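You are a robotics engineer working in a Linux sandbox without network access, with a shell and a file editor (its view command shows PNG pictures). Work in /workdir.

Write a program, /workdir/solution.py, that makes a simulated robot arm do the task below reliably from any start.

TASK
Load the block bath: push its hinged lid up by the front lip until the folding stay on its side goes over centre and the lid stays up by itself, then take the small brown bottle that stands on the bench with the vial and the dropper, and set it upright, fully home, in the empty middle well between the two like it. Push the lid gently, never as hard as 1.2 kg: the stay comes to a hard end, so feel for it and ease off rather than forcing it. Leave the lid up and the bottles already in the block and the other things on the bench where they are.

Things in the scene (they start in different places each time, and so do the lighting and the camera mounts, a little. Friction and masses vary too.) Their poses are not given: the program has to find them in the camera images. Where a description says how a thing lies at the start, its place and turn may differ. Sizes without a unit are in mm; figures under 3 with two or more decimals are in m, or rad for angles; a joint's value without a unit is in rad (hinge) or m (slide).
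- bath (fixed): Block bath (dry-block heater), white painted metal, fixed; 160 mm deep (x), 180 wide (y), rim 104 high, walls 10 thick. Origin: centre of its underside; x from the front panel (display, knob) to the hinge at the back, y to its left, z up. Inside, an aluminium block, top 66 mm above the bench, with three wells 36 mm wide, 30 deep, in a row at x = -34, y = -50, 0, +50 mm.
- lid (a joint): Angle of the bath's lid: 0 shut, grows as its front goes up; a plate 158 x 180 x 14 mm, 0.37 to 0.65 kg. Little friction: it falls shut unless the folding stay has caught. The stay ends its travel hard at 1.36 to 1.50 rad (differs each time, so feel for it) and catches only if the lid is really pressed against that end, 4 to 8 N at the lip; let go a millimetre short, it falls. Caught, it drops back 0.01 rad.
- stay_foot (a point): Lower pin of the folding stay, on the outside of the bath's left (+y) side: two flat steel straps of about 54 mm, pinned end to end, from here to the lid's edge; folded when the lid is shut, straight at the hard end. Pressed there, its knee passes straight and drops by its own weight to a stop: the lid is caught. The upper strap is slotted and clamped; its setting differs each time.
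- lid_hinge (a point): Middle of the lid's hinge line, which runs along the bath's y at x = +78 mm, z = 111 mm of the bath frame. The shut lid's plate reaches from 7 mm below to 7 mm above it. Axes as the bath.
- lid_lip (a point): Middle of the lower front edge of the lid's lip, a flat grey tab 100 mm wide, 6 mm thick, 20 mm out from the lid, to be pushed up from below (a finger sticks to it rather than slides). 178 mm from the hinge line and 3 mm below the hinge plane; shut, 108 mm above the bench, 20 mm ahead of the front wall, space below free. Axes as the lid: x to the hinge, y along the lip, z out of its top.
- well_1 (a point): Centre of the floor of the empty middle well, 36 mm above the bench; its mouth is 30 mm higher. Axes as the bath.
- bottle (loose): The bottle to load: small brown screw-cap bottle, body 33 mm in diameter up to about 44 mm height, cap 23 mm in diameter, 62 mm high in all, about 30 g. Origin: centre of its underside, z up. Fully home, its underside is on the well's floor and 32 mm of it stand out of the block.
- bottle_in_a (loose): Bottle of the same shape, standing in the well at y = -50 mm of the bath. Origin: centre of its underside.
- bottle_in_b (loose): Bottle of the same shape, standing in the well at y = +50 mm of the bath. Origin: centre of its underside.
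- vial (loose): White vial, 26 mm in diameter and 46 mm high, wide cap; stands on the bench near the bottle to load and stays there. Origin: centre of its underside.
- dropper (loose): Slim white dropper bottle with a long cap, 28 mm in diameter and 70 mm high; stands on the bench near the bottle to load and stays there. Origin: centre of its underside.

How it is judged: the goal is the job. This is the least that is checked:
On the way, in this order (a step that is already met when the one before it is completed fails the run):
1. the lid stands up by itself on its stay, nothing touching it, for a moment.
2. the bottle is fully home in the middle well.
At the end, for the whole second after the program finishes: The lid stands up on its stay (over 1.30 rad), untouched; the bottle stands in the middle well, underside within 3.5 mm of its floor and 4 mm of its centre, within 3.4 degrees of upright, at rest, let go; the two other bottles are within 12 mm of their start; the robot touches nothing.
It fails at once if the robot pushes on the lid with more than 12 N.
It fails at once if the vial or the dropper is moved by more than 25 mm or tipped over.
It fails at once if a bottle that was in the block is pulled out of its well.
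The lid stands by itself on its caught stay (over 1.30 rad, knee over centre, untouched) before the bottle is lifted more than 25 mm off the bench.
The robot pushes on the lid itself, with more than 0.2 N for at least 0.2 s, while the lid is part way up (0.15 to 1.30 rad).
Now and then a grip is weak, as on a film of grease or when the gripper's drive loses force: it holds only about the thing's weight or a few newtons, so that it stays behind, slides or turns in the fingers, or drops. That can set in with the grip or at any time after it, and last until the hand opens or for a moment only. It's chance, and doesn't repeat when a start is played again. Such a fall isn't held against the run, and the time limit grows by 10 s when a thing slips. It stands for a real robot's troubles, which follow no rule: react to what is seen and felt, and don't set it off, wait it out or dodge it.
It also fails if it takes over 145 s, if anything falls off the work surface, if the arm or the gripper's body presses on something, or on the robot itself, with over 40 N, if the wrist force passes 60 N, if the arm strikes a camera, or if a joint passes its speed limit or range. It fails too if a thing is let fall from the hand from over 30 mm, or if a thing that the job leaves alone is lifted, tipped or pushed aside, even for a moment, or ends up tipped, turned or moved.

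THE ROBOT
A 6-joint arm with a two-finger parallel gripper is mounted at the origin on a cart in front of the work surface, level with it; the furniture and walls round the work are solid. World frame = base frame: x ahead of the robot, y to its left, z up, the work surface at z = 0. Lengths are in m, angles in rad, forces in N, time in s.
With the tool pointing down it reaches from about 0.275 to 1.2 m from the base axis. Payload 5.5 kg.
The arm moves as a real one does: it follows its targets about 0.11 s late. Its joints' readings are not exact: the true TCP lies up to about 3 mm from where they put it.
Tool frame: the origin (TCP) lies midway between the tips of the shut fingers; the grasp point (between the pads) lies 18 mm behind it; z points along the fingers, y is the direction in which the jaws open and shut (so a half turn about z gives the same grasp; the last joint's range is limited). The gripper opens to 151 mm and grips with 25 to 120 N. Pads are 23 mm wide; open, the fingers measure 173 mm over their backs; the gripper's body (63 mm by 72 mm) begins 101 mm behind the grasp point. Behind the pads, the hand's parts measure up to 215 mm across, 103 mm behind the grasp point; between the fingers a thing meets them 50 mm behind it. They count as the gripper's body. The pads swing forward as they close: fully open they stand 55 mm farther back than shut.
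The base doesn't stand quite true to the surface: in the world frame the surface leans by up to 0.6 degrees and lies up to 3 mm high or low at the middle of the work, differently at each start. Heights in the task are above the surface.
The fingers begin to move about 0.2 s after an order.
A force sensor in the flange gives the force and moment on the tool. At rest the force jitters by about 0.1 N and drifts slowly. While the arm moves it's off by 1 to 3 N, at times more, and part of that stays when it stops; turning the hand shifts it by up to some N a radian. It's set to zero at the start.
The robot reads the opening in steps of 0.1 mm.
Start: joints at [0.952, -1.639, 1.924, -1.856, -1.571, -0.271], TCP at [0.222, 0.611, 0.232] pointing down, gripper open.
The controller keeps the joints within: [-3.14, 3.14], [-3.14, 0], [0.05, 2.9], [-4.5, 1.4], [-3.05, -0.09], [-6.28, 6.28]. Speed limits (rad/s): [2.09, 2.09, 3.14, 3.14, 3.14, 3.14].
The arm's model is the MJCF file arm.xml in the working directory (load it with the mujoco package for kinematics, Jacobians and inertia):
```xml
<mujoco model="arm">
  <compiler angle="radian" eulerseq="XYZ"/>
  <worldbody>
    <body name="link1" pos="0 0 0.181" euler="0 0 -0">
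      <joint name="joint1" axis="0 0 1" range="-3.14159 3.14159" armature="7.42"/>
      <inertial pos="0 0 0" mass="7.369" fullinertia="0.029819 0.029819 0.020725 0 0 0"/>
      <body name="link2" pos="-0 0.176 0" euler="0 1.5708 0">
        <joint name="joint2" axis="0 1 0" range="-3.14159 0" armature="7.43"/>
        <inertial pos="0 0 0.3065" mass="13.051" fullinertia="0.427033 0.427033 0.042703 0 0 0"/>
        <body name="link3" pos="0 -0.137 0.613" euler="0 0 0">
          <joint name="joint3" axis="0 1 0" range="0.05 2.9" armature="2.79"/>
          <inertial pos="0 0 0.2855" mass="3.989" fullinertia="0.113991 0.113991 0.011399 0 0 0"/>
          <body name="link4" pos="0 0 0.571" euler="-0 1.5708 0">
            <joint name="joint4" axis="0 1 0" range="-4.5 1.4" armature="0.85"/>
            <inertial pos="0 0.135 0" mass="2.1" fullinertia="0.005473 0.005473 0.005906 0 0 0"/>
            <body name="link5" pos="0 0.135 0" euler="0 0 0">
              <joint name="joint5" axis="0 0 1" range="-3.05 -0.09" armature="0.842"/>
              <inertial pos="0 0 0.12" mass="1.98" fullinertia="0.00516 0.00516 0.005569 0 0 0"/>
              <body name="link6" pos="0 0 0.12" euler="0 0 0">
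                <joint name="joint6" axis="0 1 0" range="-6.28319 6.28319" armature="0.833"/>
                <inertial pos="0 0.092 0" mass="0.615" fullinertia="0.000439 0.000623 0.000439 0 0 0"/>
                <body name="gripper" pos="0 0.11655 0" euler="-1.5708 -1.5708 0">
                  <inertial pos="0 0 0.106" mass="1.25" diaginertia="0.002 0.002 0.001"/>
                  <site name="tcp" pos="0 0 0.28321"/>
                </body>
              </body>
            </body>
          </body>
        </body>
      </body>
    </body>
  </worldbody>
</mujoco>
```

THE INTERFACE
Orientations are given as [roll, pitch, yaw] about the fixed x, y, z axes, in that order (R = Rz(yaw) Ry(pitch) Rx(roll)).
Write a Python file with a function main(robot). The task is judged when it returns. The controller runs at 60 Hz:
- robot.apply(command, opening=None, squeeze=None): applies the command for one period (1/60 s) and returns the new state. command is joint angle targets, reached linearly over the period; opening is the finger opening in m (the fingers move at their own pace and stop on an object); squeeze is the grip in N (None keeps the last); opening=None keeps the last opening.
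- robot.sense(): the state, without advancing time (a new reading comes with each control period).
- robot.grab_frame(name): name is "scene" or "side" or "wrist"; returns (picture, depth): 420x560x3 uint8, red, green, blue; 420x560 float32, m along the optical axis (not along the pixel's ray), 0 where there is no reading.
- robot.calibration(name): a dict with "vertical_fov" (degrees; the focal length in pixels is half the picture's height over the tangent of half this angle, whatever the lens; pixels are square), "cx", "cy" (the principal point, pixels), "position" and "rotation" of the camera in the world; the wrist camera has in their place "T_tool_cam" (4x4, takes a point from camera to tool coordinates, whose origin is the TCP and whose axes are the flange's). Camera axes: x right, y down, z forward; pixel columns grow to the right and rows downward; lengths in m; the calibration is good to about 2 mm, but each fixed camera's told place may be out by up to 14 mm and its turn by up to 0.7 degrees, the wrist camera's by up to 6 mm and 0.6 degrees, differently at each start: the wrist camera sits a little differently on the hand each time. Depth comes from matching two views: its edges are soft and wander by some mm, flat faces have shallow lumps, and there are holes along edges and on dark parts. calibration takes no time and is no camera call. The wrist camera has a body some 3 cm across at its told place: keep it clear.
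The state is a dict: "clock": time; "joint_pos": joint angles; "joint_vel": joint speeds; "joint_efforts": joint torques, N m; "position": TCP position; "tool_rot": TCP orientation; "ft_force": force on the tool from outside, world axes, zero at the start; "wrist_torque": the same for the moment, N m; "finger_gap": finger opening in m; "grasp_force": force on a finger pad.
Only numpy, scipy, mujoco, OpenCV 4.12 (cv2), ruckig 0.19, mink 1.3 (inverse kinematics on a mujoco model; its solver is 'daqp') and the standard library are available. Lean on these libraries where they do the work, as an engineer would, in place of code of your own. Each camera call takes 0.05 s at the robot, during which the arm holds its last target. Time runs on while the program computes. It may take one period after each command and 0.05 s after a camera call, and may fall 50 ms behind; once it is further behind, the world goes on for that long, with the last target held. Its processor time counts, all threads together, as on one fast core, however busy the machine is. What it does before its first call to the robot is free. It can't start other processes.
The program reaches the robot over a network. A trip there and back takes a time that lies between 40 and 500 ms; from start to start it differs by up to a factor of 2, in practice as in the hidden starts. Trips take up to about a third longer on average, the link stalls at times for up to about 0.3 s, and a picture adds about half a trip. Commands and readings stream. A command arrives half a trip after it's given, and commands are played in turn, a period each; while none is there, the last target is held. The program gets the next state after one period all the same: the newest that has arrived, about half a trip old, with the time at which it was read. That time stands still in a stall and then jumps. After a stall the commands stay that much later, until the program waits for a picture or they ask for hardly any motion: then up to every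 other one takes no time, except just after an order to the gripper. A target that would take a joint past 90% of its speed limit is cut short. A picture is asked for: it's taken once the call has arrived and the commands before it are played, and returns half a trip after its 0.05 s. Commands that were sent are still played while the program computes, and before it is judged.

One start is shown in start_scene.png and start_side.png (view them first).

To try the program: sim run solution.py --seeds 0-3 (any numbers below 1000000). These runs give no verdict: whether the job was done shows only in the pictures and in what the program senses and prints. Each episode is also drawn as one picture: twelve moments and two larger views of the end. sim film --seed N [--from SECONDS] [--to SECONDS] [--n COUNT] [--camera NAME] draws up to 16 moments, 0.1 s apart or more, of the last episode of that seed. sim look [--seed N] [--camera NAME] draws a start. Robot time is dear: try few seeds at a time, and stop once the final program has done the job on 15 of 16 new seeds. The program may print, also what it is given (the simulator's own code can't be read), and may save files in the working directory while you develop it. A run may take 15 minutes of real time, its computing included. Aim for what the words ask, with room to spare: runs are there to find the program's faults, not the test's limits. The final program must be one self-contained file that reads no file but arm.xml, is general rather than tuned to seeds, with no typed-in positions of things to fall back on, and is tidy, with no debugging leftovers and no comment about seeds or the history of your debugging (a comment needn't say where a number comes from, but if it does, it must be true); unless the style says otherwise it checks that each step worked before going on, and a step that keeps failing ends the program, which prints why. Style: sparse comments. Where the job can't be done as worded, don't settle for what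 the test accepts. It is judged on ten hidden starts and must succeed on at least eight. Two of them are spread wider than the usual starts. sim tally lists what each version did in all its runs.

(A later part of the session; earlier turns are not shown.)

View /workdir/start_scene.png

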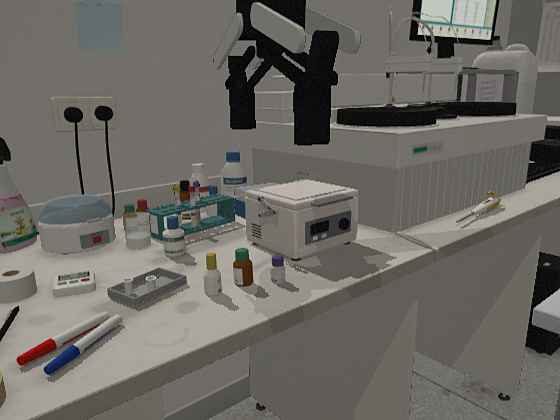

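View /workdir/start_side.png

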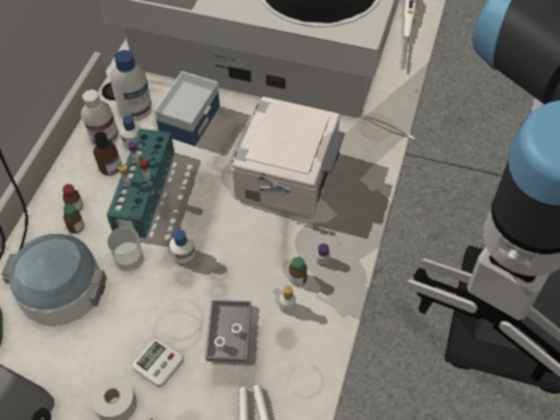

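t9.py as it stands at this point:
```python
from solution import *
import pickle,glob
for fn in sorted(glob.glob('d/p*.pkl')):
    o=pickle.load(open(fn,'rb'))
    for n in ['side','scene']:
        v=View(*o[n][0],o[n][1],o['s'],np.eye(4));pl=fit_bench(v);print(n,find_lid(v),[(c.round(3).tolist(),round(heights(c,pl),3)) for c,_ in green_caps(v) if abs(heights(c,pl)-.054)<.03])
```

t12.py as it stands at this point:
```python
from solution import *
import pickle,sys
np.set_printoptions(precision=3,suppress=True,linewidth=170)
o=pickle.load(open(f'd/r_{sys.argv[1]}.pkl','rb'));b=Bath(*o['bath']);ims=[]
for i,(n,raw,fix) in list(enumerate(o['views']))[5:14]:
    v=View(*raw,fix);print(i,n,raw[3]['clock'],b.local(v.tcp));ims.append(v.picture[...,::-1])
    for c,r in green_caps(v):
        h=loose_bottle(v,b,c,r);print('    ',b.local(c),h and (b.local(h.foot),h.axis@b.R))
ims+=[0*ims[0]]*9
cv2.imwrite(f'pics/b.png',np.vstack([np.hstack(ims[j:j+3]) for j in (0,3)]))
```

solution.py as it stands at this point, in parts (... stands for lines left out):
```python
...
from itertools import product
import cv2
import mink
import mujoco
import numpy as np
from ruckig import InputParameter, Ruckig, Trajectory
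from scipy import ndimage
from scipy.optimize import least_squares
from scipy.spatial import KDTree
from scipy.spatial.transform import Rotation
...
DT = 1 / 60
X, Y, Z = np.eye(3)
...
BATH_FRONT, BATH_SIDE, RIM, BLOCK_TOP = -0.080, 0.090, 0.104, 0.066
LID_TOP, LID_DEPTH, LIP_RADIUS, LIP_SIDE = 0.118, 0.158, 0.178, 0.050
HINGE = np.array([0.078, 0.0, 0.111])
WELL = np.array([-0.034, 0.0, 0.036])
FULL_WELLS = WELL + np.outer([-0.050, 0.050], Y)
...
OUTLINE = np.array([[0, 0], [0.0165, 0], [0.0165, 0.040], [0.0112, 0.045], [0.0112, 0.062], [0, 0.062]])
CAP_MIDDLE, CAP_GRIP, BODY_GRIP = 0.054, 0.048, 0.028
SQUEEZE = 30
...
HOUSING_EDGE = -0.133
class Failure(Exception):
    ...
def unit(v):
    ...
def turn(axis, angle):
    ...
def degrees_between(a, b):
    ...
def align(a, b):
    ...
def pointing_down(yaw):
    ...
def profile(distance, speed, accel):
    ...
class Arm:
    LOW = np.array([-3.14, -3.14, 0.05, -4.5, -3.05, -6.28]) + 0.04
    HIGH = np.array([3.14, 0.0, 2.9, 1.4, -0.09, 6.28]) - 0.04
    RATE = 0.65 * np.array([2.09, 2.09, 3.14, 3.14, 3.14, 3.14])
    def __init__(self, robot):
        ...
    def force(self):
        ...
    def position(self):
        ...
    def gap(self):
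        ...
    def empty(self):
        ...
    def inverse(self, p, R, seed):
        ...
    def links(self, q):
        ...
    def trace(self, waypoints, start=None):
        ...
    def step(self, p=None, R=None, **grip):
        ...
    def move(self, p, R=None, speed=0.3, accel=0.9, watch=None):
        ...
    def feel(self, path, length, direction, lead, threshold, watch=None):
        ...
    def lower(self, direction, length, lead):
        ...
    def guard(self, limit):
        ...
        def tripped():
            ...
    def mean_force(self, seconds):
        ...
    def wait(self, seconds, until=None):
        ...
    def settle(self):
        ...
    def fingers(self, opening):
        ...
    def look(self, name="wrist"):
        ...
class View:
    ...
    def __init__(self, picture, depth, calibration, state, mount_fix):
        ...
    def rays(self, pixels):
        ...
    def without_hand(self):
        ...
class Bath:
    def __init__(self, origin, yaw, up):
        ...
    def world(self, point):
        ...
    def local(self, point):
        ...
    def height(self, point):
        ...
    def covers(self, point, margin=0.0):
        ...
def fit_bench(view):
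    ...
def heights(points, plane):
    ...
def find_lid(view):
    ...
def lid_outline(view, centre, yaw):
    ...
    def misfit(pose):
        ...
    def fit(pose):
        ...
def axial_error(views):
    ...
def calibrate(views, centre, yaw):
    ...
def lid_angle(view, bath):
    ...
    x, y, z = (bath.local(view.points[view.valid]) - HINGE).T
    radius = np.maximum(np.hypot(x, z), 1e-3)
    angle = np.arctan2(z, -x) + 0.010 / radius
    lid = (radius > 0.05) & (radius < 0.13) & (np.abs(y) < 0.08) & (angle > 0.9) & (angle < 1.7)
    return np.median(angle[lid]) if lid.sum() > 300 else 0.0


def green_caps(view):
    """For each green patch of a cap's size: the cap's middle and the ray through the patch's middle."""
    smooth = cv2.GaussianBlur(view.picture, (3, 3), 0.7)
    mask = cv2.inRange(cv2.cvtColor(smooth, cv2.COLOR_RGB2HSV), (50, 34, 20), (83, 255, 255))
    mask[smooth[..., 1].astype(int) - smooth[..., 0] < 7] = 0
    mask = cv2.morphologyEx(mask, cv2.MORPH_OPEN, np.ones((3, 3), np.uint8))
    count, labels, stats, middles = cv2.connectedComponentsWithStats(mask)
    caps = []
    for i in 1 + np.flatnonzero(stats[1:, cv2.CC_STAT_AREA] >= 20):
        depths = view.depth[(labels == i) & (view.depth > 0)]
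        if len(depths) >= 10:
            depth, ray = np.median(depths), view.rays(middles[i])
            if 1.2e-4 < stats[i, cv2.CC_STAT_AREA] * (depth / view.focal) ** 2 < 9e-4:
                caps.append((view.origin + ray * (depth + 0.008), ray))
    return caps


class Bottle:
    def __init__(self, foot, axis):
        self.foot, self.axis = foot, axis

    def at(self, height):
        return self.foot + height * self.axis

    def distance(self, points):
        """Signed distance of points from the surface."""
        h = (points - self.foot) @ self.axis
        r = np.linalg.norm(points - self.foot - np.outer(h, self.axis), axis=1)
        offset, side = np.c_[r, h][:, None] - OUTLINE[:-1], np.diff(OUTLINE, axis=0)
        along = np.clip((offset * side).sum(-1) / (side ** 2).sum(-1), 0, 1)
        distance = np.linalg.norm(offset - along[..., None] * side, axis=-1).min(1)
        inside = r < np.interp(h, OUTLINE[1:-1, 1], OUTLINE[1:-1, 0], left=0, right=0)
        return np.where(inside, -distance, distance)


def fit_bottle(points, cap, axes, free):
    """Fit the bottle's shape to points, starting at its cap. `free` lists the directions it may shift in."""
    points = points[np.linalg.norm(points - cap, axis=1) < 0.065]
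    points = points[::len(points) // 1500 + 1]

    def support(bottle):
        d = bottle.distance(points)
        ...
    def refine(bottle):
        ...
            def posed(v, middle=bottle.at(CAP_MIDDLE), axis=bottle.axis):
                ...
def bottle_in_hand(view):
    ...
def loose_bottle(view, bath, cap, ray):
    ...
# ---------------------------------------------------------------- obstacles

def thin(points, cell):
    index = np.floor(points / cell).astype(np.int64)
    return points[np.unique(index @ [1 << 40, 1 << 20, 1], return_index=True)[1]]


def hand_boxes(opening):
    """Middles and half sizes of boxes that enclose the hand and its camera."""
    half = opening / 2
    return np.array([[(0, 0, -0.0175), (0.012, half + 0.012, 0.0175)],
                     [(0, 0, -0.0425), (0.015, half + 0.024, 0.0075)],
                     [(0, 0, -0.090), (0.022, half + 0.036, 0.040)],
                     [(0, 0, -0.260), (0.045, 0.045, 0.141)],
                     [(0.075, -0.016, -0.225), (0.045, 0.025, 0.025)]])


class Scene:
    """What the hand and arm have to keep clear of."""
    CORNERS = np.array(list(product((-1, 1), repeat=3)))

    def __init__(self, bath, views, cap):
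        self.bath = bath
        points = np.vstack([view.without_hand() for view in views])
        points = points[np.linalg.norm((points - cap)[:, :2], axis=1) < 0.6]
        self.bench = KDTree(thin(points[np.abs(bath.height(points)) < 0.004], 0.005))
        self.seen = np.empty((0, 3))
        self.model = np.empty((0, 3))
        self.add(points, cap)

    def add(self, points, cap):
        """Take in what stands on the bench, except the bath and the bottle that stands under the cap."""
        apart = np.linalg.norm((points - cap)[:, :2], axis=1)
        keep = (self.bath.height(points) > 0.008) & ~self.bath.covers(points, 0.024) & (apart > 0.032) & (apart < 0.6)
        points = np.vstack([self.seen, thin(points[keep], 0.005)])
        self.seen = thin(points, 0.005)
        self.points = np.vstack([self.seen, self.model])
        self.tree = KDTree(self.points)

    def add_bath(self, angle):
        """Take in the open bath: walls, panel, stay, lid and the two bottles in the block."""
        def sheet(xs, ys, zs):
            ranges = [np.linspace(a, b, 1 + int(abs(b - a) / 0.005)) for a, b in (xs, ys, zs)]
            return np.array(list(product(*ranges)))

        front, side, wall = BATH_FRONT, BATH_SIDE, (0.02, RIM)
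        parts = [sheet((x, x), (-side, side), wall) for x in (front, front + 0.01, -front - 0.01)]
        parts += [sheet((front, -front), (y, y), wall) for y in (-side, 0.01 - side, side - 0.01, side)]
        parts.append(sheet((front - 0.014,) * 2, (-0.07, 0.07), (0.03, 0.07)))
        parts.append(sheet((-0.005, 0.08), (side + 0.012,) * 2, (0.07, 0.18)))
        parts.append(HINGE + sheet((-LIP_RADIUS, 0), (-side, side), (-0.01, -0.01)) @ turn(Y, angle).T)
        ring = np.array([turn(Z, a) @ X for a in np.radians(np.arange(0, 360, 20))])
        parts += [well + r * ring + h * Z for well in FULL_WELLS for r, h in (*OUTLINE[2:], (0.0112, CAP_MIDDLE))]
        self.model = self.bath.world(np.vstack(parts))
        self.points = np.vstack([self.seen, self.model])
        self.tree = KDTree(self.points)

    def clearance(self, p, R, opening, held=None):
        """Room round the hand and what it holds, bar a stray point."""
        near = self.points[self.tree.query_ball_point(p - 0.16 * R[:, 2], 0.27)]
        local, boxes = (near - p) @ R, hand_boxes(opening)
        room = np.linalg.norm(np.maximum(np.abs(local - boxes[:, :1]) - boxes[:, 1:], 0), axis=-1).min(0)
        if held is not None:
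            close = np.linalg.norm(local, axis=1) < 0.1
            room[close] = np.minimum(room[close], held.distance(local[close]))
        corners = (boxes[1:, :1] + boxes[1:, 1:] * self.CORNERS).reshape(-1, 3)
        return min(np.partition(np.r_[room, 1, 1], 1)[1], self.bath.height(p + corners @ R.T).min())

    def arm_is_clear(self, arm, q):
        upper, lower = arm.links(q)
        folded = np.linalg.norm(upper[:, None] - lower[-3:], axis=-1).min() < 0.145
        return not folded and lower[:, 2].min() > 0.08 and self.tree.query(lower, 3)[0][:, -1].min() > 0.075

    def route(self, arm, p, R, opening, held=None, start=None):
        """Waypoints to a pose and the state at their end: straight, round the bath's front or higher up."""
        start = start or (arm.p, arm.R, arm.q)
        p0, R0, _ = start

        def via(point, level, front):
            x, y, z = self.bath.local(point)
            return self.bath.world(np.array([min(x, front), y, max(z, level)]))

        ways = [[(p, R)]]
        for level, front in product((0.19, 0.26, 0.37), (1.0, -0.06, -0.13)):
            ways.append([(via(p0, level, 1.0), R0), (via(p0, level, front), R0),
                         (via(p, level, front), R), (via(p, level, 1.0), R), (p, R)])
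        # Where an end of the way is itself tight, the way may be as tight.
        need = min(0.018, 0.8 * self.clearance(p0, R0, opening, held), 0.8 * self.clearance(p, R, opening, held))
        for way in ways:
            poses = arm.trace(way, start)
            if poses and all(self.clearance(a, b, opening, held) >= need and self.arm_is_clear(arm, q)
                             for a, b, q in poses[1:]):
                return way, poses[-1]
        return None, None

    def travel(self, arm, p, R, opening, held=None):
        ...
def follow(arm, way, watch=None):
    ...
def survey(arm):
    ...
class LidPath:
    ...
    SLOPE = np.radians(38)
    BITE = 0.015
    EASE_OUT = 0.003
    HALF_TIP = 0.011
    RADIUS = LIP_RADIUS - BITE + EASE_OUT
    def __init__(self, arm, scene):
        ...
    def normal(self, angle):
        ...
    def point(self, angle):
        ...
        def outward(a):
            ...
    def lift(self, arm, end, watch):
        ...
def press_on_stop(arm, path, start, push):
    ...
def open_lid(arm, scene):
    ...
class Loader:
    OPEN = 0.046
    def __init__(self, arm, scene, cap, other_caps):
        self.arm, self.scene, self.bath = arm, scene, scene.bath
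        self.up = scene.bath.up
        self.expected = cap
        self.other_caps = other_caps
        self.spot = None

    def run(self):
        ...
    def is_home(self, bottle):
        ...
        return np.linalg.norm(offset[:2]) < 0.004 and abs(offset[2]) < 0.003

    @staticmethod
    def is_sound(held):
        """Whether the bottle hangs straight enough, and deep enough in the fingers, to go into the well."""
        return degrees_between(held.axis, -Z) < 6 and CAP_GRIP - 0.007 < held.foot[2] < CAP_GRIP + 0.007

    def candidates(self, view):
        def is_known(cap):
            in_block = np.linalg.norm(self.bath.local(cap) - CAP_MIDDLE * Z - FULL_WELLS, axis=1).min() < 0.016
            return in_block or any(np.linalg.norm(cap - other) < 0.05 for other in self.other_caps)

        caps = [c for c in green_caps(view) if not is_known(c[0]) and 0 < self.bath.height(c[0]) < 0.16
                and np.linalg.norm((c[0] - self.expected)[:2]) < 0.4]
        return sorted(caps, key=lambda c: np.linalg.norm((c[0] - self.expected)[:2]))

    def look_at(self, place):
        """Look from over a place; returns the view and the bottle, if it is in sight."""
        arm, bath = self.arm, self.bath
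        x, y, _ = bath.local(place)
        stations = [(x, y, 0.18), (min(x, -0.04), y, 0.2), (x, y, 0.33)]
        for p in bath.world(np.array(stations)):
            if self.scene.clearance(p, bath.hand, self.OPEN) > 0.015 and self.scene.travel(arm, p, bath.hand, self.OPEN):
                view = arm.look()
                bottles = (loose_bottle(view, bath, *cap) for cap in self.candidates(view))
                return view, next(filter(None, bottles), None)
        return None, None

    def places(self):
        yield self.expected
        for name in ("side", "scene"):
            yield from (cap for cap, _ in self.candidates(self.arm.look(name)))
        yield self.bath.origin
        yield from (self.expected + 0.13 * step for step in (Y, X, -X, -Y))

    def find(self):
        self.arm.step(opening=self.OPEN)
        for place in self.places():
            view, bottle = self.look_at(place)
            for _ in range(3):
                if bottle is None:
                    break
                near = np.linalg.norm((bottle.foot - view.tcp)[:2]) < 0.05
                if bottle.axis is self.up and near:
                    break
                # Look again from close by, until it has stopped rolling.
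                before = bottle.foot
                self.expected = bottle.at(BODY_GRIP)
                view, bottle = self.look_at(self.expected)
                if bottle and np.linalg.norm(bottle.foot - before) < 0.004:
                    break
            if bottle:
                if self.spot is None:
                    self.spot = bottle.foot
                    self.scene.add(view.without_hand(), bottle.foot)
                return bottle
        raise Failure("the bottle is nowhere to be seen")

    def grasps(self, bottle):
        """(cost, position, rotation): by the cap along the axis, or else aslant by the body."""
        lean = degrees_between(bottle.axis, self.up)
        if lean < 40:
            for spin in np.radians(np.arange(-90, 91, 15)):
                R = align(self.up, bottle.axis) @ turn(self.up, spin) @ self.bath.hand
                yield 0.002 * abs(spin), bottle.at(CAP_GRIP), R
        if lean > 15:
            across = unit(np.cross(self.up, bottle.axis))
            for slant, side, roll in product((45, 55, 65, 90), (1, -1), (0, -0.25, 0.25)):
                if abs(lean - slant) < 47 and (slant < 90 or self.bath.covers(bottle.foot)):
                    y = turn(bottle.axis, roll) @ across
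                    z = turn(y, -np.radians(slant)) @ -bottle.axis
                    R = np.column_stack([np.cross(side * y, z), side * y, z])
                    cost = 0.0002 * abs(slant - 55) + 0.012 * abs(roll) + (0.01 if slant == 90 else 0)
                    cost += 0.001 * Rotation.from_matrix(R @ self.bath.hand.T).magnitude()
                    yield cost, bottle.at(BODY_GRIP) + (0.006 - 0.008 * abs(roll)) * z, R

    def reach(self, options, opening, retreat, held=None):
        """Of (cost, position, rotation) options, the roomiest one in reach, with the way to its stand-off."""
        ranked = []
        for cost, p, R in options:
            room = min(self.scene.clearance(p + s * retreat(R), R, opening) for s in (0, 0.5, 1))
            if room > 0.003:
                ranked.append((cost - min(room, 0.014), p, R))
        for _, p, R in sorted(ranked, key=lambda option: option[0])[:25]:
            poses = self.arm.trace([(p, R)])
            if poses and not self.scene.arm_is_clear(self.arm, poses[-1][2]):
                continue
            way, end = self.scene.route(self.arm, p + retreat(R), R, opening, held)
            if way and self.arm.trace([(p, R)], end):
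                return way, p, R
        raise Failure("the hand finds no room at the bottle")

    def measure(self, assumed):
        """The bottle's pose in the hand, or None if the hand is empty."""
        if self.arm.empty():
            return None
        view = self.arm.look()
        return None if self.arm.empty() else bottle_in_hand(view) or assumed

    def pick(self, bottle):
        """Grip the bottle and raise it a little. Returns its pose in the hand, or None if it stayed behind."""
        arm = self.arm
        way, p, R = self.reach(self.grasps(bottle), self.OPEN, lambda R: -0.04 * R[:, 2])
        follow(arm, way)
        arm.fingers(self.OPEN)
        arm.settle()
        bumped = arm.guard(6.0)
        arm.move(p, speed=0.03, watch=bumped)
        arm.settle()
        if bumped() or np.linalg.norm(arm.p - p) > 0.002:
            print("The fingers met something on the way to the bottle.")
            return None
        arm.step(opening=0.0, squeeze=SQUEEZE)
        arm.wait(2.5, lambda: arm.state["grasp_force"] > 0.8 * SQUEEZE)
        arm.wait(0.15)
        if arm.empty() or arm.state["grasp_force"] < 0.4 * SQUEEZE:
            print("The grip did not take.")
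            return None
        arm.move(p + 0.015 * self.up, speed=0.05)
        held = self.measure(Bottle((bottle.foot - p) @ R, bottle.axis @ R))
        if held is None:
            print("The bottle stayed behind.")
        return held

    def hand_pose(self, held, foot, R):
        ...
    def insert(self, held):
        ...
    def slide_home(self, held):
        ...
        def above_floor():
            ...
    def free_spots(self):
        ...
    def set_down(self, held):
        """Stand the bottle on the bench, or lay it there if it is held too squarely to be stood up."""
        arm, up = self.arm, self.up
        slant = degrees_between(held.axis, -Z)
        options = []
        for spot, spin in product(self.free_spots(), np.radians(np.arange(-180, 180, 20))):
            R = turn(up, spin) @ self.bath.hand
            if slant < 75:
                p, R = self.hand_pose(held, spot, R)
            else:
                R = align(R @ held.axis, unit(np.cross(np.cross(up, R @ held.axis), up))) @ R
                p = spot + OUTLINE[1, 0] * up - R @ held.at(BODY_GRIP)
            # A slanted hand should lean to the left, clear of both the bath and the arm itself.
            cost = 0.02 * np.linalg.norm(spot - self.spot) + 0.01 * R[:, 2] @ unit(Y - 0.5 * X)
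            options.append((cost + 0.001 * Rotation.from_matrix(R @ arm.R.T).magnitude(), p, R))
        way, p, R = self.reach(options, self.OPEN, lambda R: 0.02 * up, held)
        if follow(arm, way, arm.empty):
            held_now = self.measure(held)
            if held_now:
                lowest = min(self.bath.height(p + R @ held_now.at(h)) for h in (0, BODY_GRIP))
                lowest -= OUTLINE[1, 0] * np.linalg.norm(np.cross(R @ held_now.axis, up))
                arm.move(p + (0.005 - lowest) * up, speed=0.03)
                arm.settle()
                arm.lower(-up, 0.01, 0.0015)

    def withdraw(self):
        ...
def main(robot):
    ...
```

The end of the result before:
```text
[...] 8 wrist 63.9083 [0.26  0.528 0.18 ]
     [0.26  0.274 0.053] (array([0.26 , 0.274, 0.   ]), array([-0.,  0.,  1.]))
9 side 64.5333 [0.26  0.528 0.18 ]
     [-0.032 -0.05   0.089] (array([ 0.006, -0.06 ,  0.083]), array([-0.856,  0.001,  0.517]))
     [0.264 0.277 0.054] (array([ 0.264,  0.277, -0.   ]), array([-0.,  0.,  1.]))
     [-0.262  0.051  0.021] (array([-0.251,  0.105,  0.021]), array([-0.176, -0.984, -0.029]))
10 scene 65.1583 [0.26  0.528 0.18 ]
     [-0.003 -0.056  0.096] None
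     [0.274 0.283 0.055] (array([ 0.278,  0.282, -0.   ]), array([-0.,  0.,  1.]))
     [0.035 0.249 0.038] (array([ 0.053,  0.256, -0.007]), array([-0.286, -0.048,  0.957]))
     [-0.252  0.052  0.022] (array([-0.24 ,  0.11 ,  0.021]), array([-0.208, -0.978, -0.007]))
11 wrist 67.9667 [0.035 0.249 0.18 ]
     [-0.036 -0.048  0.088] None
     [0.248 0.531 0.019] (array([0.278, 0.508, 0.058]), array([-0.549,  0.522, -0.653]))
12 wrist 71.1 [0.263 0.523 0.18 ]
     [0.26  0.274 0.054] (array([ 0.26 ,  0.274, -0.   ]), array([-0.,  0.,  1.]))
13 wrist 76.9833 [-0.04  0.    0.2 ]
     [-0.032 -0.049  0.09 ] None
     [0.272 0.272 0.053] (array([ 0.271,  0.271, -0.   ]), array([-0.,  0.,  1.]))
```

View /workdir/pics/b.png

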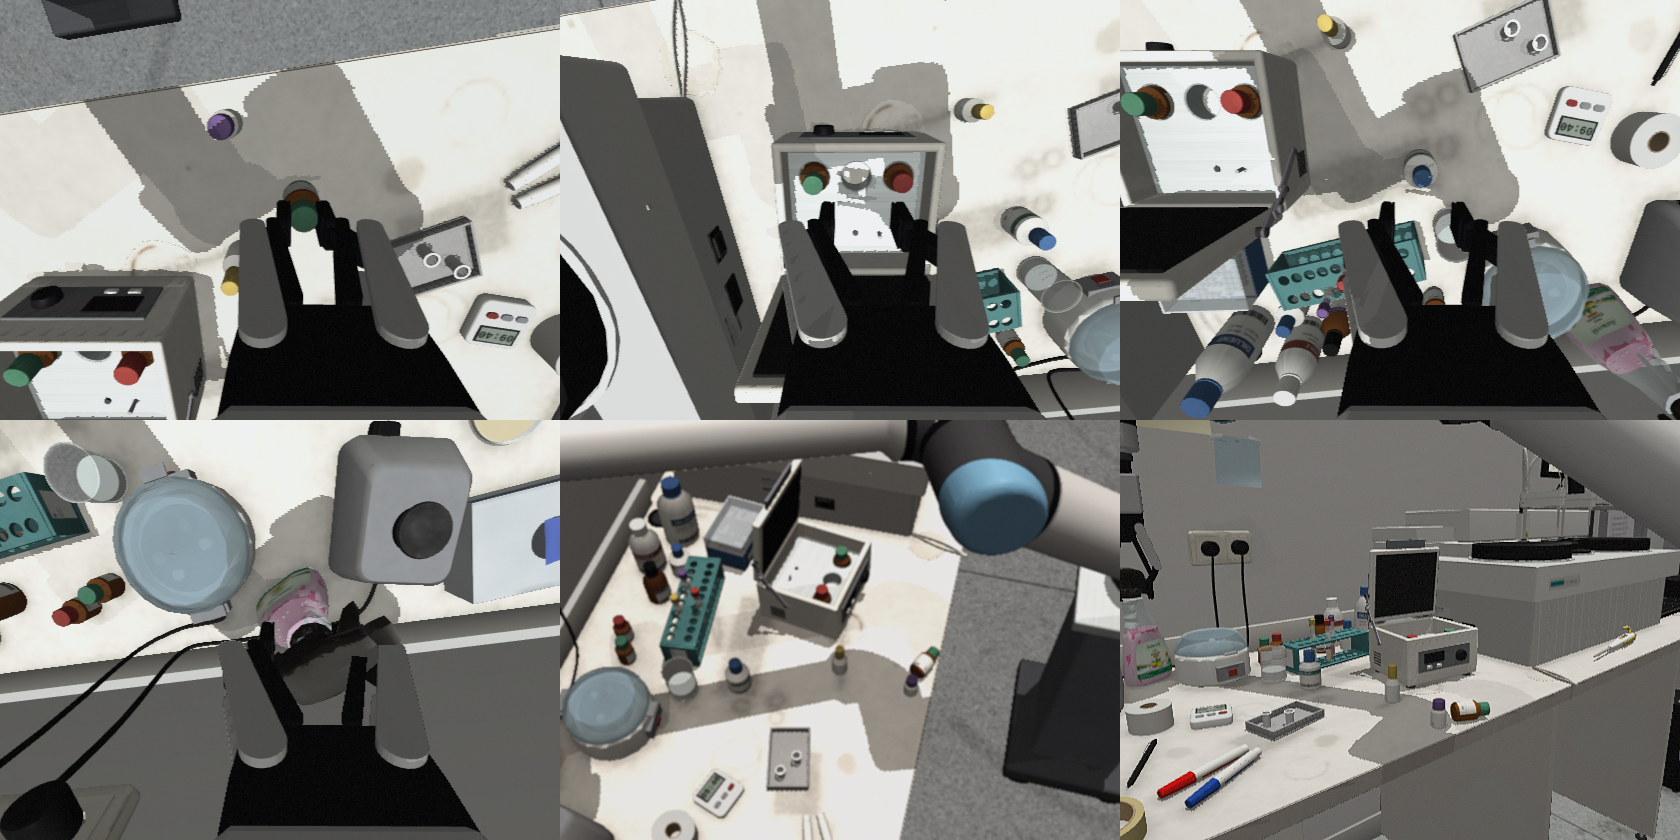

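```bash
cd /workdir; python - <<'E'
s=open('/workdir/solution.py').read()
def rep(a,b):
    global s
    assert s.count(a)==1,(s.count(a),a); s=s.replace(a,b)
def between(a,b,new):
    global s
    i=s.index(a);j=s.index(b,i);s=s[:i]+new+s[j:]
between("def green_caps","class Bottle:",'''def green_caps(view):
    """For each green patch of a cap's size that borders on brown: the cap's middle and the ray to it."""
    smooth = cv2.GaussianBlur(view.picture, (3, 3), 0.7)
    hsv = cv2.cvtColor(smooth, cv2.COLOR_RGB2HSV)
    warmth = smooth[..., 0].astype(int) - smooth[..., 1]
    green = cv2.inRange(hsv, (50, 34, 20), (83, 255, 255)) * (warmth < -6)
    brown = (cv2.inRange(hsv, (4, 65, 15), (22, 255, 255)) > 0) & (warmth > 5)
    green = cv2.morphologyEx(green, cv2.MORPH_OPEN, np.ones((3, 3), np.uint8))
    _, labels, stats, middles = cv2.connectedComponentsWithStats(green)
    caps = []
    for i in 1 + np.flatnonzero(stats[1:, cv2.CC_STAT_AREA] >= 20):
        patch, area = labels == i, stats[i, cv2.CC_STAT_AREA]
        depths = view.depth[patch & (view.depth > 0)]
        around = cv2.dilate(patch.astype(np.uint8), np.ones((13, 13), np.uint8)) > 0
        if len(depths) >= 10 and brown[around].sum() > 0.06 * area:
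            depth, ray = np.median(depths), view.rays(middles[i])
            if 1.2e-4 < area * (depth / view.focal) ** 2 < 9e-4:
                caps.append((view.origin + ray * (depth + 0.008), ray))
    return caps


''')
rep('''        return np.where(inside, -distance, distance)
''','''        return np.where(inside, -distance, distance)

    def placed(self, p, R):
        return Bottle(p + R @ self.foot, R @ self.axis)

    def above(self, bath):
        """Height of the body's lowest edge over the bench."""
        overhang = OUTLINE[1, 0] * np.linalg.norm(np.cross(self.axis, bath.up))
        return min(bath.height(self.at(h)) for h in OUTLINE[1:3, 1]) - overhang
''')
between("def hand_boxes","class Scene:",'''def setback(opening):
    """How far the pads stand behind the TCP: they swing on links about 79 mm long."""
    return 0.0793 - np.sqrt(0.0793 ** 2 - (opening / 2) ** 2)


def hand_boxes(opening):
    """Middles and half sizes of boxes that enclose the hand and its camera."""
    half, back = opening / 2, setback(opening)
    return np.array([[(0, 0, -0.0175 - back), (0.012, half + 0.012, 0.0175)],
                     [(0, 0, -0.0425 - back), (0.015, half + 0.024, 0.0075)],
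                     [(0, 0, -0.090 - back), (0.022, half + 0.036, 0.040)],
                     [(0, 0, -0.260), (0.045, 0.045, 0.141)],
                     [(0.075, -0.016, -0.225), (0.045, 0.025, 0.025)]])


''')
rep('''        points = np.vstack([self.seen, thin(points[keep], 0.005)])
        self.seen = thin(points, 0.005)
        self.points = np.vstack([self.seen, self.model])
        self.tree = KDTree(self.points)
''','''        self.tree = KDTree(thin(np.vstack([self.tree.data, points[keep]]), 0.005))
''')
rep('''        self.seen = np.empty((0, 3))
        self.model = np.empty((0, 3))
''','''        self.tree = KDTree(np.empty((0, 3)))
''')
rep('''        self.model = self.bath.world(np.vstack(parts))
        self.points = np.vstack([self.seen, self.model])
        self.tree = KDTree(self.points)
''','''        block = sheet((front, -front), (-side, side), (BLOCK_TOP, BLOCK_TOP))
        parts.append(block[np.linalg.norm((block - WELL)[:, :2], axis=1) > 0.025])
        self.tree = KDTree(np.vstack([self.tree.data, self.bath.world(np.vstack(parts))]))
''')
rep("walls, panel, stay, lid and the two bottles in the block.","walls, panel, stay, lid, the block and the two bottles in it.")
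between("        near = self.points[","    def arm_is_clear",'''        near = self.tree.data[self.tree.query_ball_point(p - 0.16 * R[:, 2], 0.27)]
        local, boxes = (near - p) @ R, hand_boxes(opening)
        room = np.linalg.norm(np.maximum(np.abs(local - boxes[:, :1]) - boxes[:, 1:], 0), axis=-1).min(0)
        corners = (boxes[1:, :1] + boxes[1:, 1:] * self.CORNERS).reshape(-1, 3)
        over_bench = self.bath.height(p + corners @ R.T).min()
        if held is not None:
            close = np.linalg.norm(local, axis=1) < 0.1
            room[close] = np.minimum(room[close], held.distance(local[close]))
            over_bench = min(over_bench, held.placed(p, R).above(self.bath))
        return min(np.partition(np.r_[room, 1, 1], 1)[1], over_bench)

''')
between("        # Where an end of the way","        return None, None",'''        ends = [(a, 0.8 * self.clearance(a, b, opening, held)) for a, b in ((p0, R0), (p, R))]

        def is_clear(point, rotation, q):
            # Near an end that is itself tight, the way may be as tight.
            need = min(0.018, *(room + 0.07 * np.linalg.norm(point - end) for end, room in ends))
            return self.clearance(point, rotation, opening, held) >= need and self.arm_is_clear(arm, q)

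        for way in ways:
            poses = arm.trace(way, start)
            if poses and all(is_clear(*pose) for pose in poses[1:]):
                return way, poses[-1]
''')
rep('''        self.other_caps = other_caps
''','''        self.other_caps = other_caps
        self.middle = (cap + scene.bath.origin) / 2
''')
between("    def candidates","    def look_at",'''    def candidates(self, view):
        """Caps in the work area that do not belong to another bottle, the likeliest first."""
        def may_be_ours(cap):
            in_block = np.linalg.norm(self.bath.local(cap) - CAP_MIDDLE * Z - FULL_WELLS, axis=1).min() < 0.016
            return (not in_block and all(np.linalg.norm(cap - other) > 0.05 for other in self.other_caps)
                    and 0 < self.bath.height(cap) < 0.16 and np.linalg.norm((cap - self.middle)[:2]) < 0.32)

        caps = [c for c in green_caps(view) if may_be_ours(c[0])]
        return sorted(caps, key=lambda c: np.linalg.norm((c[0] - self.expected)[:2]))

''')
between("    def places","    def measure",'''    def places(self):
        yield self.expected
        for name in ("side", "scene"):
            yield from (cap for cap, _ in self.candidates(self.arm.look(name)))
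        yield self.bath.origin
        yield from (self.middle + 0.12 * step for step in (-X, Y, X, Y - X))

    def find(self):
        self.arm.step(opening=self.OPEN)
        for place in self.places():
            view, bottle = self.look_at(place)
            for _ in range(8):
                if bottle is None or (bottle.axis is self.up and np.linalg.norm((bottle.foot - view.tcp)[:2]) < 0.05):
                    break
                # Look again from close by, until it has stopped rolling.
                before = self.expected = bottle.at(BODY_GRIP)
                view, bottle = self.look_at(before)
                if bottle and np.linalg.norm(bottle.at(BODY_GRIP) - before) < 0.002:
                    break
            if bottle:
                if self.spot is None:
                    self.spot = bottle.foot
                    self.scene.add(view.without_hand(), bottle.foot)
                return bottle
        raise Failure("the bottle is nowhere to be seen")

    def grasps(self, bottle):
        """(cost, position, rotation, opening) options: along the axis if it stands, aslant or end to end if not."""
        def option(cost, point, y, z, opening):
            R = np.column_stack([np.cross(y, z), y, z])
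            return cost + 0.002 * Rotation.from_matrix(R @ self.bath.hand.T).magnitude(), point, R, opening

        lean = degrees_between(bottle.axis, self.up)
        if lean < 40:
            for spin, opening in product(np.radians(np.arange(-120, 121, 15)), (self.OPEN, 0.036)):
                y = align(self.up, bottle.axis) @ turn(self.up, spin) @ self.bath.hand[:, 1]
                yield option(0.4 * (self.OPEN - opening), bottle.at(CAP_GRIP), y, -bottle.axis, opening)
        if lean < 15:
            return
        across = unit(np.cross(self.up, bottle.axis))
        holds = ((BODY_GRIP, self.OPEN, 0.0), (0.059, 0.034, 0.004))
        for (height, opening, cost), slant, side in product(holds, (45, 55, 65, 90), (1, -1)):
            if abs(lean - slant) < 50:
                z = turn(across, -np.radians(slant)) @ -bottle.axis
                cost += 0.02 if slant == 90 else 0.0002 * abs(slant - 55)
                yield option(cost, bottle.at(height) + 0.006 * z, side * across, z, opening)
        if lean > 75:
            for roll, side in product((0, -0.3, 0.3, -0.6, 0.6), (1, -1)):
                z = turn(bottle.axis, roll) @ np.cross(across, bottle.axis)
                yield option(0.025, bottle.at(0.031) + (0.005 + setback(0.062)) * z, side * bottle.axis, z, 0.074)

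    def reach(self, options, retreat, held=None):
        """The best of the options that has room and is in reach, with the way to its stand-off."""
        ranked = []
        for cost, p, R, opening in options:
            room = min(self.scene.clearance(p + s * retreat(R), R, opening) for s in (0, 0.5, 1))
            if room > 0.003:
                ranked.append((cost - min(room, 0.014), p, R, opening))
        for _, p, R, opening in sorted(ranked, key=lambda option: option[0])[:25]:
            poses = self.arm.trace([(p, R)])
            if poses and not self.scene.arm_is_clear(self.arm, poses[-1][2]):
                continue
            way, end = self.scene.route(self.arm, p + retreat(R), R, opening, held)
            if way and self.arm.trace([(p, R)], end):
                return way, p, R, opening
        raise Failure("the hand finds no room at the bottle")

''')
rep('''        if self.arm.empty():
            return None
        view = self.arm.look()
        return None if self.arm.empty() else bottle_in_hand(view) or assumed
''','''        if self.arm.empty():
            return None
        view = self.arm.look()
        if self.arm.empty():
            return None
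        end_to_end = abs(assumed.axis[1]) > 0.7
        return assumed if end_to_end else bottle_in_hand(view) or assumed
''')
rep('''        way, p, R = self.reach(self.grasps(bottle), self.OPEN, lambda R: -0.04 * R[:, 2])
        follow(arm, way)
        arm.fingers(self.OPEN)
''','''        way, p, R, opening = self.reach(self.grasps(bottle), lambda R: -0.04 * R[:, 2])
        arm.step(opening=opening)
        follow(arm, way)
        arm.fingers(opening)
''')
rep('''on the way to the bottle.")
''','''on the way to the bottle.")
            arm.move(way[-1][0], speed=0.1)
''')
rep('''            cost = 0.02 * np.linalg.norm(spot - self.spot) + 0.01 * R[:, 2] @ unit(Y - 0.5 * X)
            options.append((cost + 0.001 * Rotation.from_matrix(R @ arm.R.T).magnitude(), p, R))
        way, p, R = self.reach(options, self.OPEN, lambda R: 0.02 * up, held)
''','''            cost = 0.02 * np.linalg.norm(spot - self.spot) + 0.01 * R[:, 2] @ unit(Y - 0.5 * X)
            cost += 0.001 * Rotation.from_matrix(R @ arm.R.T).magnitude()
            options.append((cost, p, R, arm.gap + 0.012))
        way, p, R, _ = self.reach(options, lambda R: 0.02 * up, held)
''')
between("        if follow(arm, way, arm.empty):","def main",'''        held = follow(arm, way, arm.empty) and self.measure(held)
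        if held:
            arm.move(p + (0.005 - held.placed(p, R).above(self.bath)) * up, speed=0.03)
            arm.settle()
            arm.lower(-up, 0.01, 0.0012)

    def withdraw(self):
        """Let go, and back off along the fingers until they are above the bottle."""
        arm = self.arm
        arm.fingers(max(arm.gap + 0.012, 0.034))
        arm.move(arm.p - 0.045 * arm.R[:, 2], speed=0.15)
        rise = 0.09 - self.bath.height(arm.p)
        if rise > 0:
            arm.move(arm.p + rise * self.up)


''')
rep('''            for _ in range(8):''','''            for _ in range(8):''')
rep('''        for spot, spin in product(self.free_spots(), np.radians(np.arange(-180, 180, 20))):
            R = turn(up, spin) @ self.bath.hand
            if slant < 75:''','''        for spot, spin in product(self.free_spots(), np.radians(np.arange(-180, 180, 20))):
            R = turn(up, spin) @ self.bath.hand
            if slant < 75:''')
open('/workdir/solution.py','w').write(s)
E
python t12.py 0.6504
cat > t13.py <<'E'
from solution import *
import pickle,glob
np.set_printoptions(precision=3,suppress=True,linewidth=170)
for fn in sorted(glob.glob('d/r_*.pkl')):
    try:o=pickle.load(open(fn,'rb'))
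    except Exception: continue
    print(fn,[(n[0],len(green_caps(View(*raw,fix)))) for n,raw,fix in o['views']])
E
python t13.py; python t9.py
cat > t14.py <<'E'
from solution import *
import pickle,sys,time
np.set_printoptions(precision=3,suppress=True,linewidth=170)
o=pickle.load(open(f'd/r_{sys.argv[1]}.pkl','rb'));b=Bath(*o['bath']);fix=o['views'][-1][2];V=[View(*raw,fix) for _,raw,_ in o['views']]
class Rb:
    def sense(s): return o['views'][4][1][3]
cap=min([c for c,_ in green_caps(V[4])],key=lambda c:np.linalg.norm(c-V[4].tcp))
sc=Scene(b,V[1:3],cap);sc.add_bath(1.4);sc.add(V[4].without_hand(),cap)
rng=np.random.default_rng(0)
for i in range(36):
    a=Arm(Rb());L=Loader(a,sc,cap,[]);L.spot=cap-b.height(cap)*b.up
    while 1:
        h=rng.uniform(0,6.28);ax=b.R@[np.cos(h),np.sin(h),0]
        c=np.array([rng.uniform(-.25,-.09),rng.uniform(-.05,.3),.0165]) if i<24 else np.array([rng.uniform(-.05,.05),rng.uniform(-.06,.06),.0825])
        bt=Bottle(b.world(c)-.03*ax,ax);near=sc.tree.data[sc.tree.query_ball_point(b.world(c),.06)]
        d=bt.distance(near).min() if len(near) else 1
        if d>-.001 and b.world(c)[0]>.41:break
    x,y,_=c;a.p,a.R,a.q=a.trace([(b.world(np.array([min(x,-.04),y,.19])),b.hand)])[-1]
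    t=time.time()
    try:
        way,p,R,op=L.reach(L.grasps(bt),lambda R:-.04*R[:,2]);msg=f'pick op {op} slant {degrees_between(-bt.axis,R[:,2]):.0f} way {len(way)} {time.time()-t:.1f}s'
        a.p,a.R,a.q=a.trace(way+[(p+.015*Z,R)])[-1];held=Bottle((bt.foot-p)@R,bt.axis@R);a.state=dict(a.state,finger_gap=op-.012)
        import solution
        def fo(arm,way,w): raise Failure(f'OK set way {len(way)} z {way[-1][1][:,2]}')
        solution.follow=fo;t=time.time();L.set_down(held)
    except Failure as e: print(c,'%.0f d=%.3f'%(np.degrees(h),d),locals().pop('msg',''),'|',e,'%.1fs'%(time.time()-t))
E
python t14.py 0.6595
```

```text
5 wrist 50.0583 [-0.18   0.204  0.063]
     [-0.181  0.205  0.07 ] None
     [-0.033 -0.054  0.09 ] (array([-0.082, -0.046,  0.069]), array([ 0.917, -0.143,  0.373]))
6 wrist 55.9833 [-0.033 -0.     0.18 ]
     [-0.032 -0.049  0.09 ] None
     [0.272 0.273 0.052] (array([ 0.271,  0.272, -0.   ]), array([-0.,  0.,  1.]))
7 wrist 60.7083 [0.047 0.237 0.18 ]
     [-0.036 -0.051  0.088] None
8 wrist 63.9083 [0.26  0.528 0.18 ]
     [0.26  0.274 0.053] (array([0.26 , 0.274, 0.   ]), array([-0.,  0.,  1.]))
9 side 64.5333 [0.26  0.528 0.18 ]
     [-0.032 -0.05   0.089] (array([ 0.006, -0.06 ,  0.083]), array([-0.856,  0.001,  0.517]))
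     [0.264 0.277 0.054] (array([ 0.264,  0.277, -0.   ]), array([-0.,  0.,  1.]))
     [-0.262  0.051  0.021] (array([-0.251,  0.105,  0.021]), array([-0.176, -0.984, -0.029]))
10 scene 65.1583 [0.26  0.528 0.18 ]
     [0.274 0.283 0.055] (array([ 0.278,  0.282, -0.   ]), array([-0.,  0.,  1.]))
     [-0.252  0.052  0.022] (array([-0.24 ,  0.11 ,  0.021]), array([-0.208, -0.978, -0.007]))
11 wrist 67.9667 [0.035 0.249 0.18 ]
     [-0.036 -0.048  0.088] None
12 wrist 71.1 [0.263 0.523 0.18 ]
     [0.26  0.274 0.054] (array([ 0.26 ,  0.274, -0.   ]), array([-0.,  0.,  1.]))
13 wrist 76.9833 [-0.04  0.    0.2 ]
     [-0.032 -0.049  0.09 ] None
     [0.272 0.272 0.053] (array([ 0.271,  0.271, -0.   ]), array([-0.,  0.,  1.]))
d/r_0.6063.pkl [('s', 2), ('w', 1), ('w', 1), ('w', 1), ('w', 2), ('w', 1), ('w', 2), ('w', 2)]
d/r_0.6179.pkl [('s', 2), ('w', 1), ('w', 1), ('w', 1), ('w', 2), ('w', 1), ('w', 3), ('w', 3)]
d/r_0.6339.pkl [('s', 2), ('w', 1), ('w', 1), ('w', 1), ('w', 2), ('w', 2), ('w', 2), ('w', 2)]
d/r_0.6357.pkl [('s', 2), ('w', 0), ('w', 0), ('w', 1), ('w', 2), ('w', 1), ('w', 3), ('w', 2), ('w', 1), ('w', 1), ('w', 2), ('w', 1), ('w', 3), ('w', 3)]
d/r_0.6358.pkl [('s', 2), ('w', 0), ('w', 0), ('w', 1), ('w', 2), ('w', 0), ('w', 2), ('w', 1), ('w', 3), ('w', 3)]
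d/r_0.6394.pkl [('s', 2), ('w', 1), ('w', 1), ('w', 1), ('w', 1), ('w', 1), ('w', 2), ('w', 1), ('w', 1), ('w', 3), ('w', 3)]
d/r_0.6504.pkl [('s', 2), ('w', 0), ('w', 1), ('w', 1), ('w', 2), ('w', 2), ('w', 2), ('w', 1), ('w', 1), ('s', 3), ('s', 2), ('w', 1), ('w', 1), ('w', 2), ('w', 1), ('w', 1), ('w', 1), ('w', 1), ('w', 1), ('w', 3), ('w', 1)]
d/r_0.6507.pkl [('s', 2), ('w', 0), ('w', 1), ('w', 1), ('w', 2), ('w', 2), ('w', 3), ('w', 3)]
d/r_0.6595.pkl [('s', 2), ('w', 0), ('w', 0), ('w', 1), ('w', 3), ('w', 2), ('w', 3), ('w', 3), ('w', 3)]
d/r_0.6596.pkl [('s', 2), ('w', 0), ('w', 0), ('w', 1), ('w', 3), ('w', 2), ('w', 3), ('w', 3)]
side (array([0.62287092, 0.20395795]), np.float64(-0.1528598539322591)) [([0.971, 0.459, 0.047], np.float64(0.047)), ([0.496, 0.502, 0.045], np.float64(0.05))]
scene (array([0.58319682, 0.21273445]), np.float64(-0.2693952558602734)) [([0.949, 0.452, 0.043], np.float64(0.052)), ([0.472, 0.497, 0.043], np.float64(0.054))]
side (array([0.59541214, 0.1851244 ]), np.float64(0.02387234298487491)) [([0.954, 0.441, 0.062], np.float64(0.048)), ([0.486, 0.426, 0.06], np.float64(0.051))]
scene (array([0.57763171, 0.20856631]), np.float64(0.003994997028106207)) [([0.953, 0.455, 0.056], np.float64(0.053)), ([0.485, 0.434, 0.05], np.float64(0.053))]
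side (array([0.62094206, 0.19831726]), np.float64(-0.23933682242682158)) [([0.944, 0.453, 0.039], np.float64(0.05)), ([0.437, 0.459, 0.045], np.float64(0.051))]
scene (array([0.60195142, 0.1931867 ]), np.float64(-0.22719560417520485)) [([0.951, 0.432, 0.052], np.float64(0.054)), ([0.439, 0.443, 0.057], np.float64(0.055))]
side (array([0.62071359, 0.22012517]), np.float64(0.12807702610495655)) [([0.954, 0.433, 0.035], np.float64(0.049)), ([0.477, 0.312, 0.042], np.float64(0.05))]
scene (array([0.61028421, 0.23885095]), np.float64(0.13607057069585662)) [([0.964, 0.443, 0.042], np.float64(0.054)), ([0.49, 0.319, 0.044], np.float64(0.054))]
[-0.207 -0.036  0.017] 229 d=1.000 pick op 0.046 slant 65 way 1 0.1s | OK set way 5 z [ 0.759 -0.496 -0.422] 0.4s
[-0.133  0.14   0.017] 218 d=1.000 pick op 0.046 slant 55 way 1 0.1s | OK set way 5 z [ 0.686 -0.449 -0.573] 0.4s
[-0.119 -0.049  0.017] 336 d=0.002  | the hand finds no room at the bottle 0.3s
[-0.245  0.205  0.017] 309 d=0.029 pick op 0.034 slant 55 way 1 0.1s | OK set way 5 z [ 0.238 -0.787 -0.57 ] 0.4s
[-0.112  0.14   0.017] 63 d=0.034 pick op 0.046 slant 55 way 1 0.2s | OK set way 5 z [ 0.686 -0.449 -0.573] 0.4s
[-0.182 -0.04   0.017] 108 d=1.000 pick op 0.046 slant 55 way 1 0.1s | OK set way 5 z [ 0.686 -0.449 -0.573] 0.4s
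[-0.143  0.177  0.017] 45 d=0.025 pick op 0.034 slant 55 way 1 0.1s | OK set way 5 z [ 0.492 -0.657 -0.571] 0.3s
[-0.189  0.299  0.017] 221 d=-0.001 pick op 0.046 slant 65 way 1 0.0s | OK set way 5 z [ 0.759 -0.496 -0.422] 0.4s
[-0.14   0.178  0.017] 353 d=0.009 pick op 0.046 slant 65 way 1 0.1s | the hand finds no room at the bottle 0.3s
[-0.188 -0.003  0.017] 248 d=1.000 pick op 0.046 slant 55 way 1 0.1s | OK set way 5 z [ 0.686 -0.449 -0.573] 0.4s
[-0.166  0.059  0.017] 260 d=1.000 pick op 0.046 slant 55 way 1 0.2s | OK set way 5 z [ 0.686 -0.449 -0.573] 0.4s
[-0.159  0.063  0.017] 129 d=1.000 pick op 0.046 slant 65 way 1 0.1s | OK set way 5 z [ 0.759 -0.496 -0.422] 0.4s
[-0.196  0.087  0.017] 214 d=0.003 pick op 0.046 slant 90 way 1 0.1s | OK set way 5 z [-0.003 -0.006 -1.   ] 0.3s
[-0.214  0.168  0.017] 320 d=0.026 pick op 0.034 slant 65 way 1 0.1s | OK set way 5 z [ 0.544 -0.726 -0.42 ] 0.3s
[-0.117  0.225  0.017] 30 d=0.024 pick op 0.046 slant 55 way 1 0.1s | OK set way 5 z [ 0.686 -0.449 -0.573] 0.3s
[-0.11  -0.03   0.017] 86 d=0.004 pick op 0.074 slant 90 way 1 0.2s | OK set way 1 z [-0.003 -0.006 -1.   ] 0.3s
[-0.213 -0.032  0.017] 287 d=1.000 pick op 0.046 slant 90 way 1 0.2s | OK set way 5 z [-0.003 -0.006 -1.   ] 0.3s
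[-0.218 -0.018  0.017] 146 d=1.000 pick op 0.046 slant 55 way 1 0.1s | OK set way 5 z [ 0.686 -0.449 -0.573] 0.3s
[-0.097  0.125  0.017] 158 d=0.009 pick op 0.046 slant 55 way 1 0.1s | OK set way 1 z [ 0.238 -0.787 -0.57 ] 1.2s
[-0.132  0.199  0.017] 149 d=0.006 pick op 0.046 slant 65 way 1 0.1s | OK set way 5 z [ 0.759 -0.496 -0.422] 0.4s
[-0.232  0.205  0.017] 335 d=0.006 pick op 0.046 slant 65 way 1 0.1s | the hand finds no room at the bottle 0.3s
[-0.094  0.261  0.017] 54 d=0.016 pick op 0.046 slant 55 way 1 0.1s | OK set way 5 z [ 0.686 -0.449 -0.573] 0.3s
[-0.173  0.031  0.017] 296 d=1.000 pick op 0.046 slant 65 way 1 0.2s | the hand finds no room at the bottle 0.3s
[-0.179  0.276  0.017] 194 d=0.002 pick op 0.034 slant 55 way 1 0.0s | OK set way 5 z [ 0.238 -0.787 -0.57 ] 0.3s
[0.023 0.014 0.083] 15 d=0.000  | the hand finds no room at the bottle 0.2s
[ 0.022 -0.058  0.083] 10 d=0.000  | the hand finds no room at the bottle 0.2s
[ 0.034 -0.052  0.083] 24 d=0.000  | the hand finds no room at the bottle 0.2s
[0.009 0.006 0.083] 104 d=0.000 pick op 0.074 slant 90 way 1 0.2s | the hand finds no room at the bottle 5.5s
[ 0.006 -0.025  0.083] 291 d=0.000  | the hand finds no room at the bottle 0.2s
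[0.032 0.015 0.083] 149 d=0.000  | the hand finds no room at the bottle 0.2s
[-0.013  0.006  0.083] 345 d=0.000  | the hand finds no room at the bottle 0.2s
[ 0.035 -0.043  0.083] 214 d=0.000  | the hand finds no room at the bottle 0.2s
[-0.012 -0.008  0.083] 21 d=0.000  | the hand finds no room at the bottle 0.2s
[ 0.001 -0.019  0.083] 317 d=0.000  | the hand finds no room at the bottle 0.5s
[0.031 0.02  0.083] 317 d=0.000  | the hand finds no room at the bottle 0.2s
[ 0.021 -0.04   0.083] 241 d=0.000  | the hand finds no room at the bottle 0.2s
```

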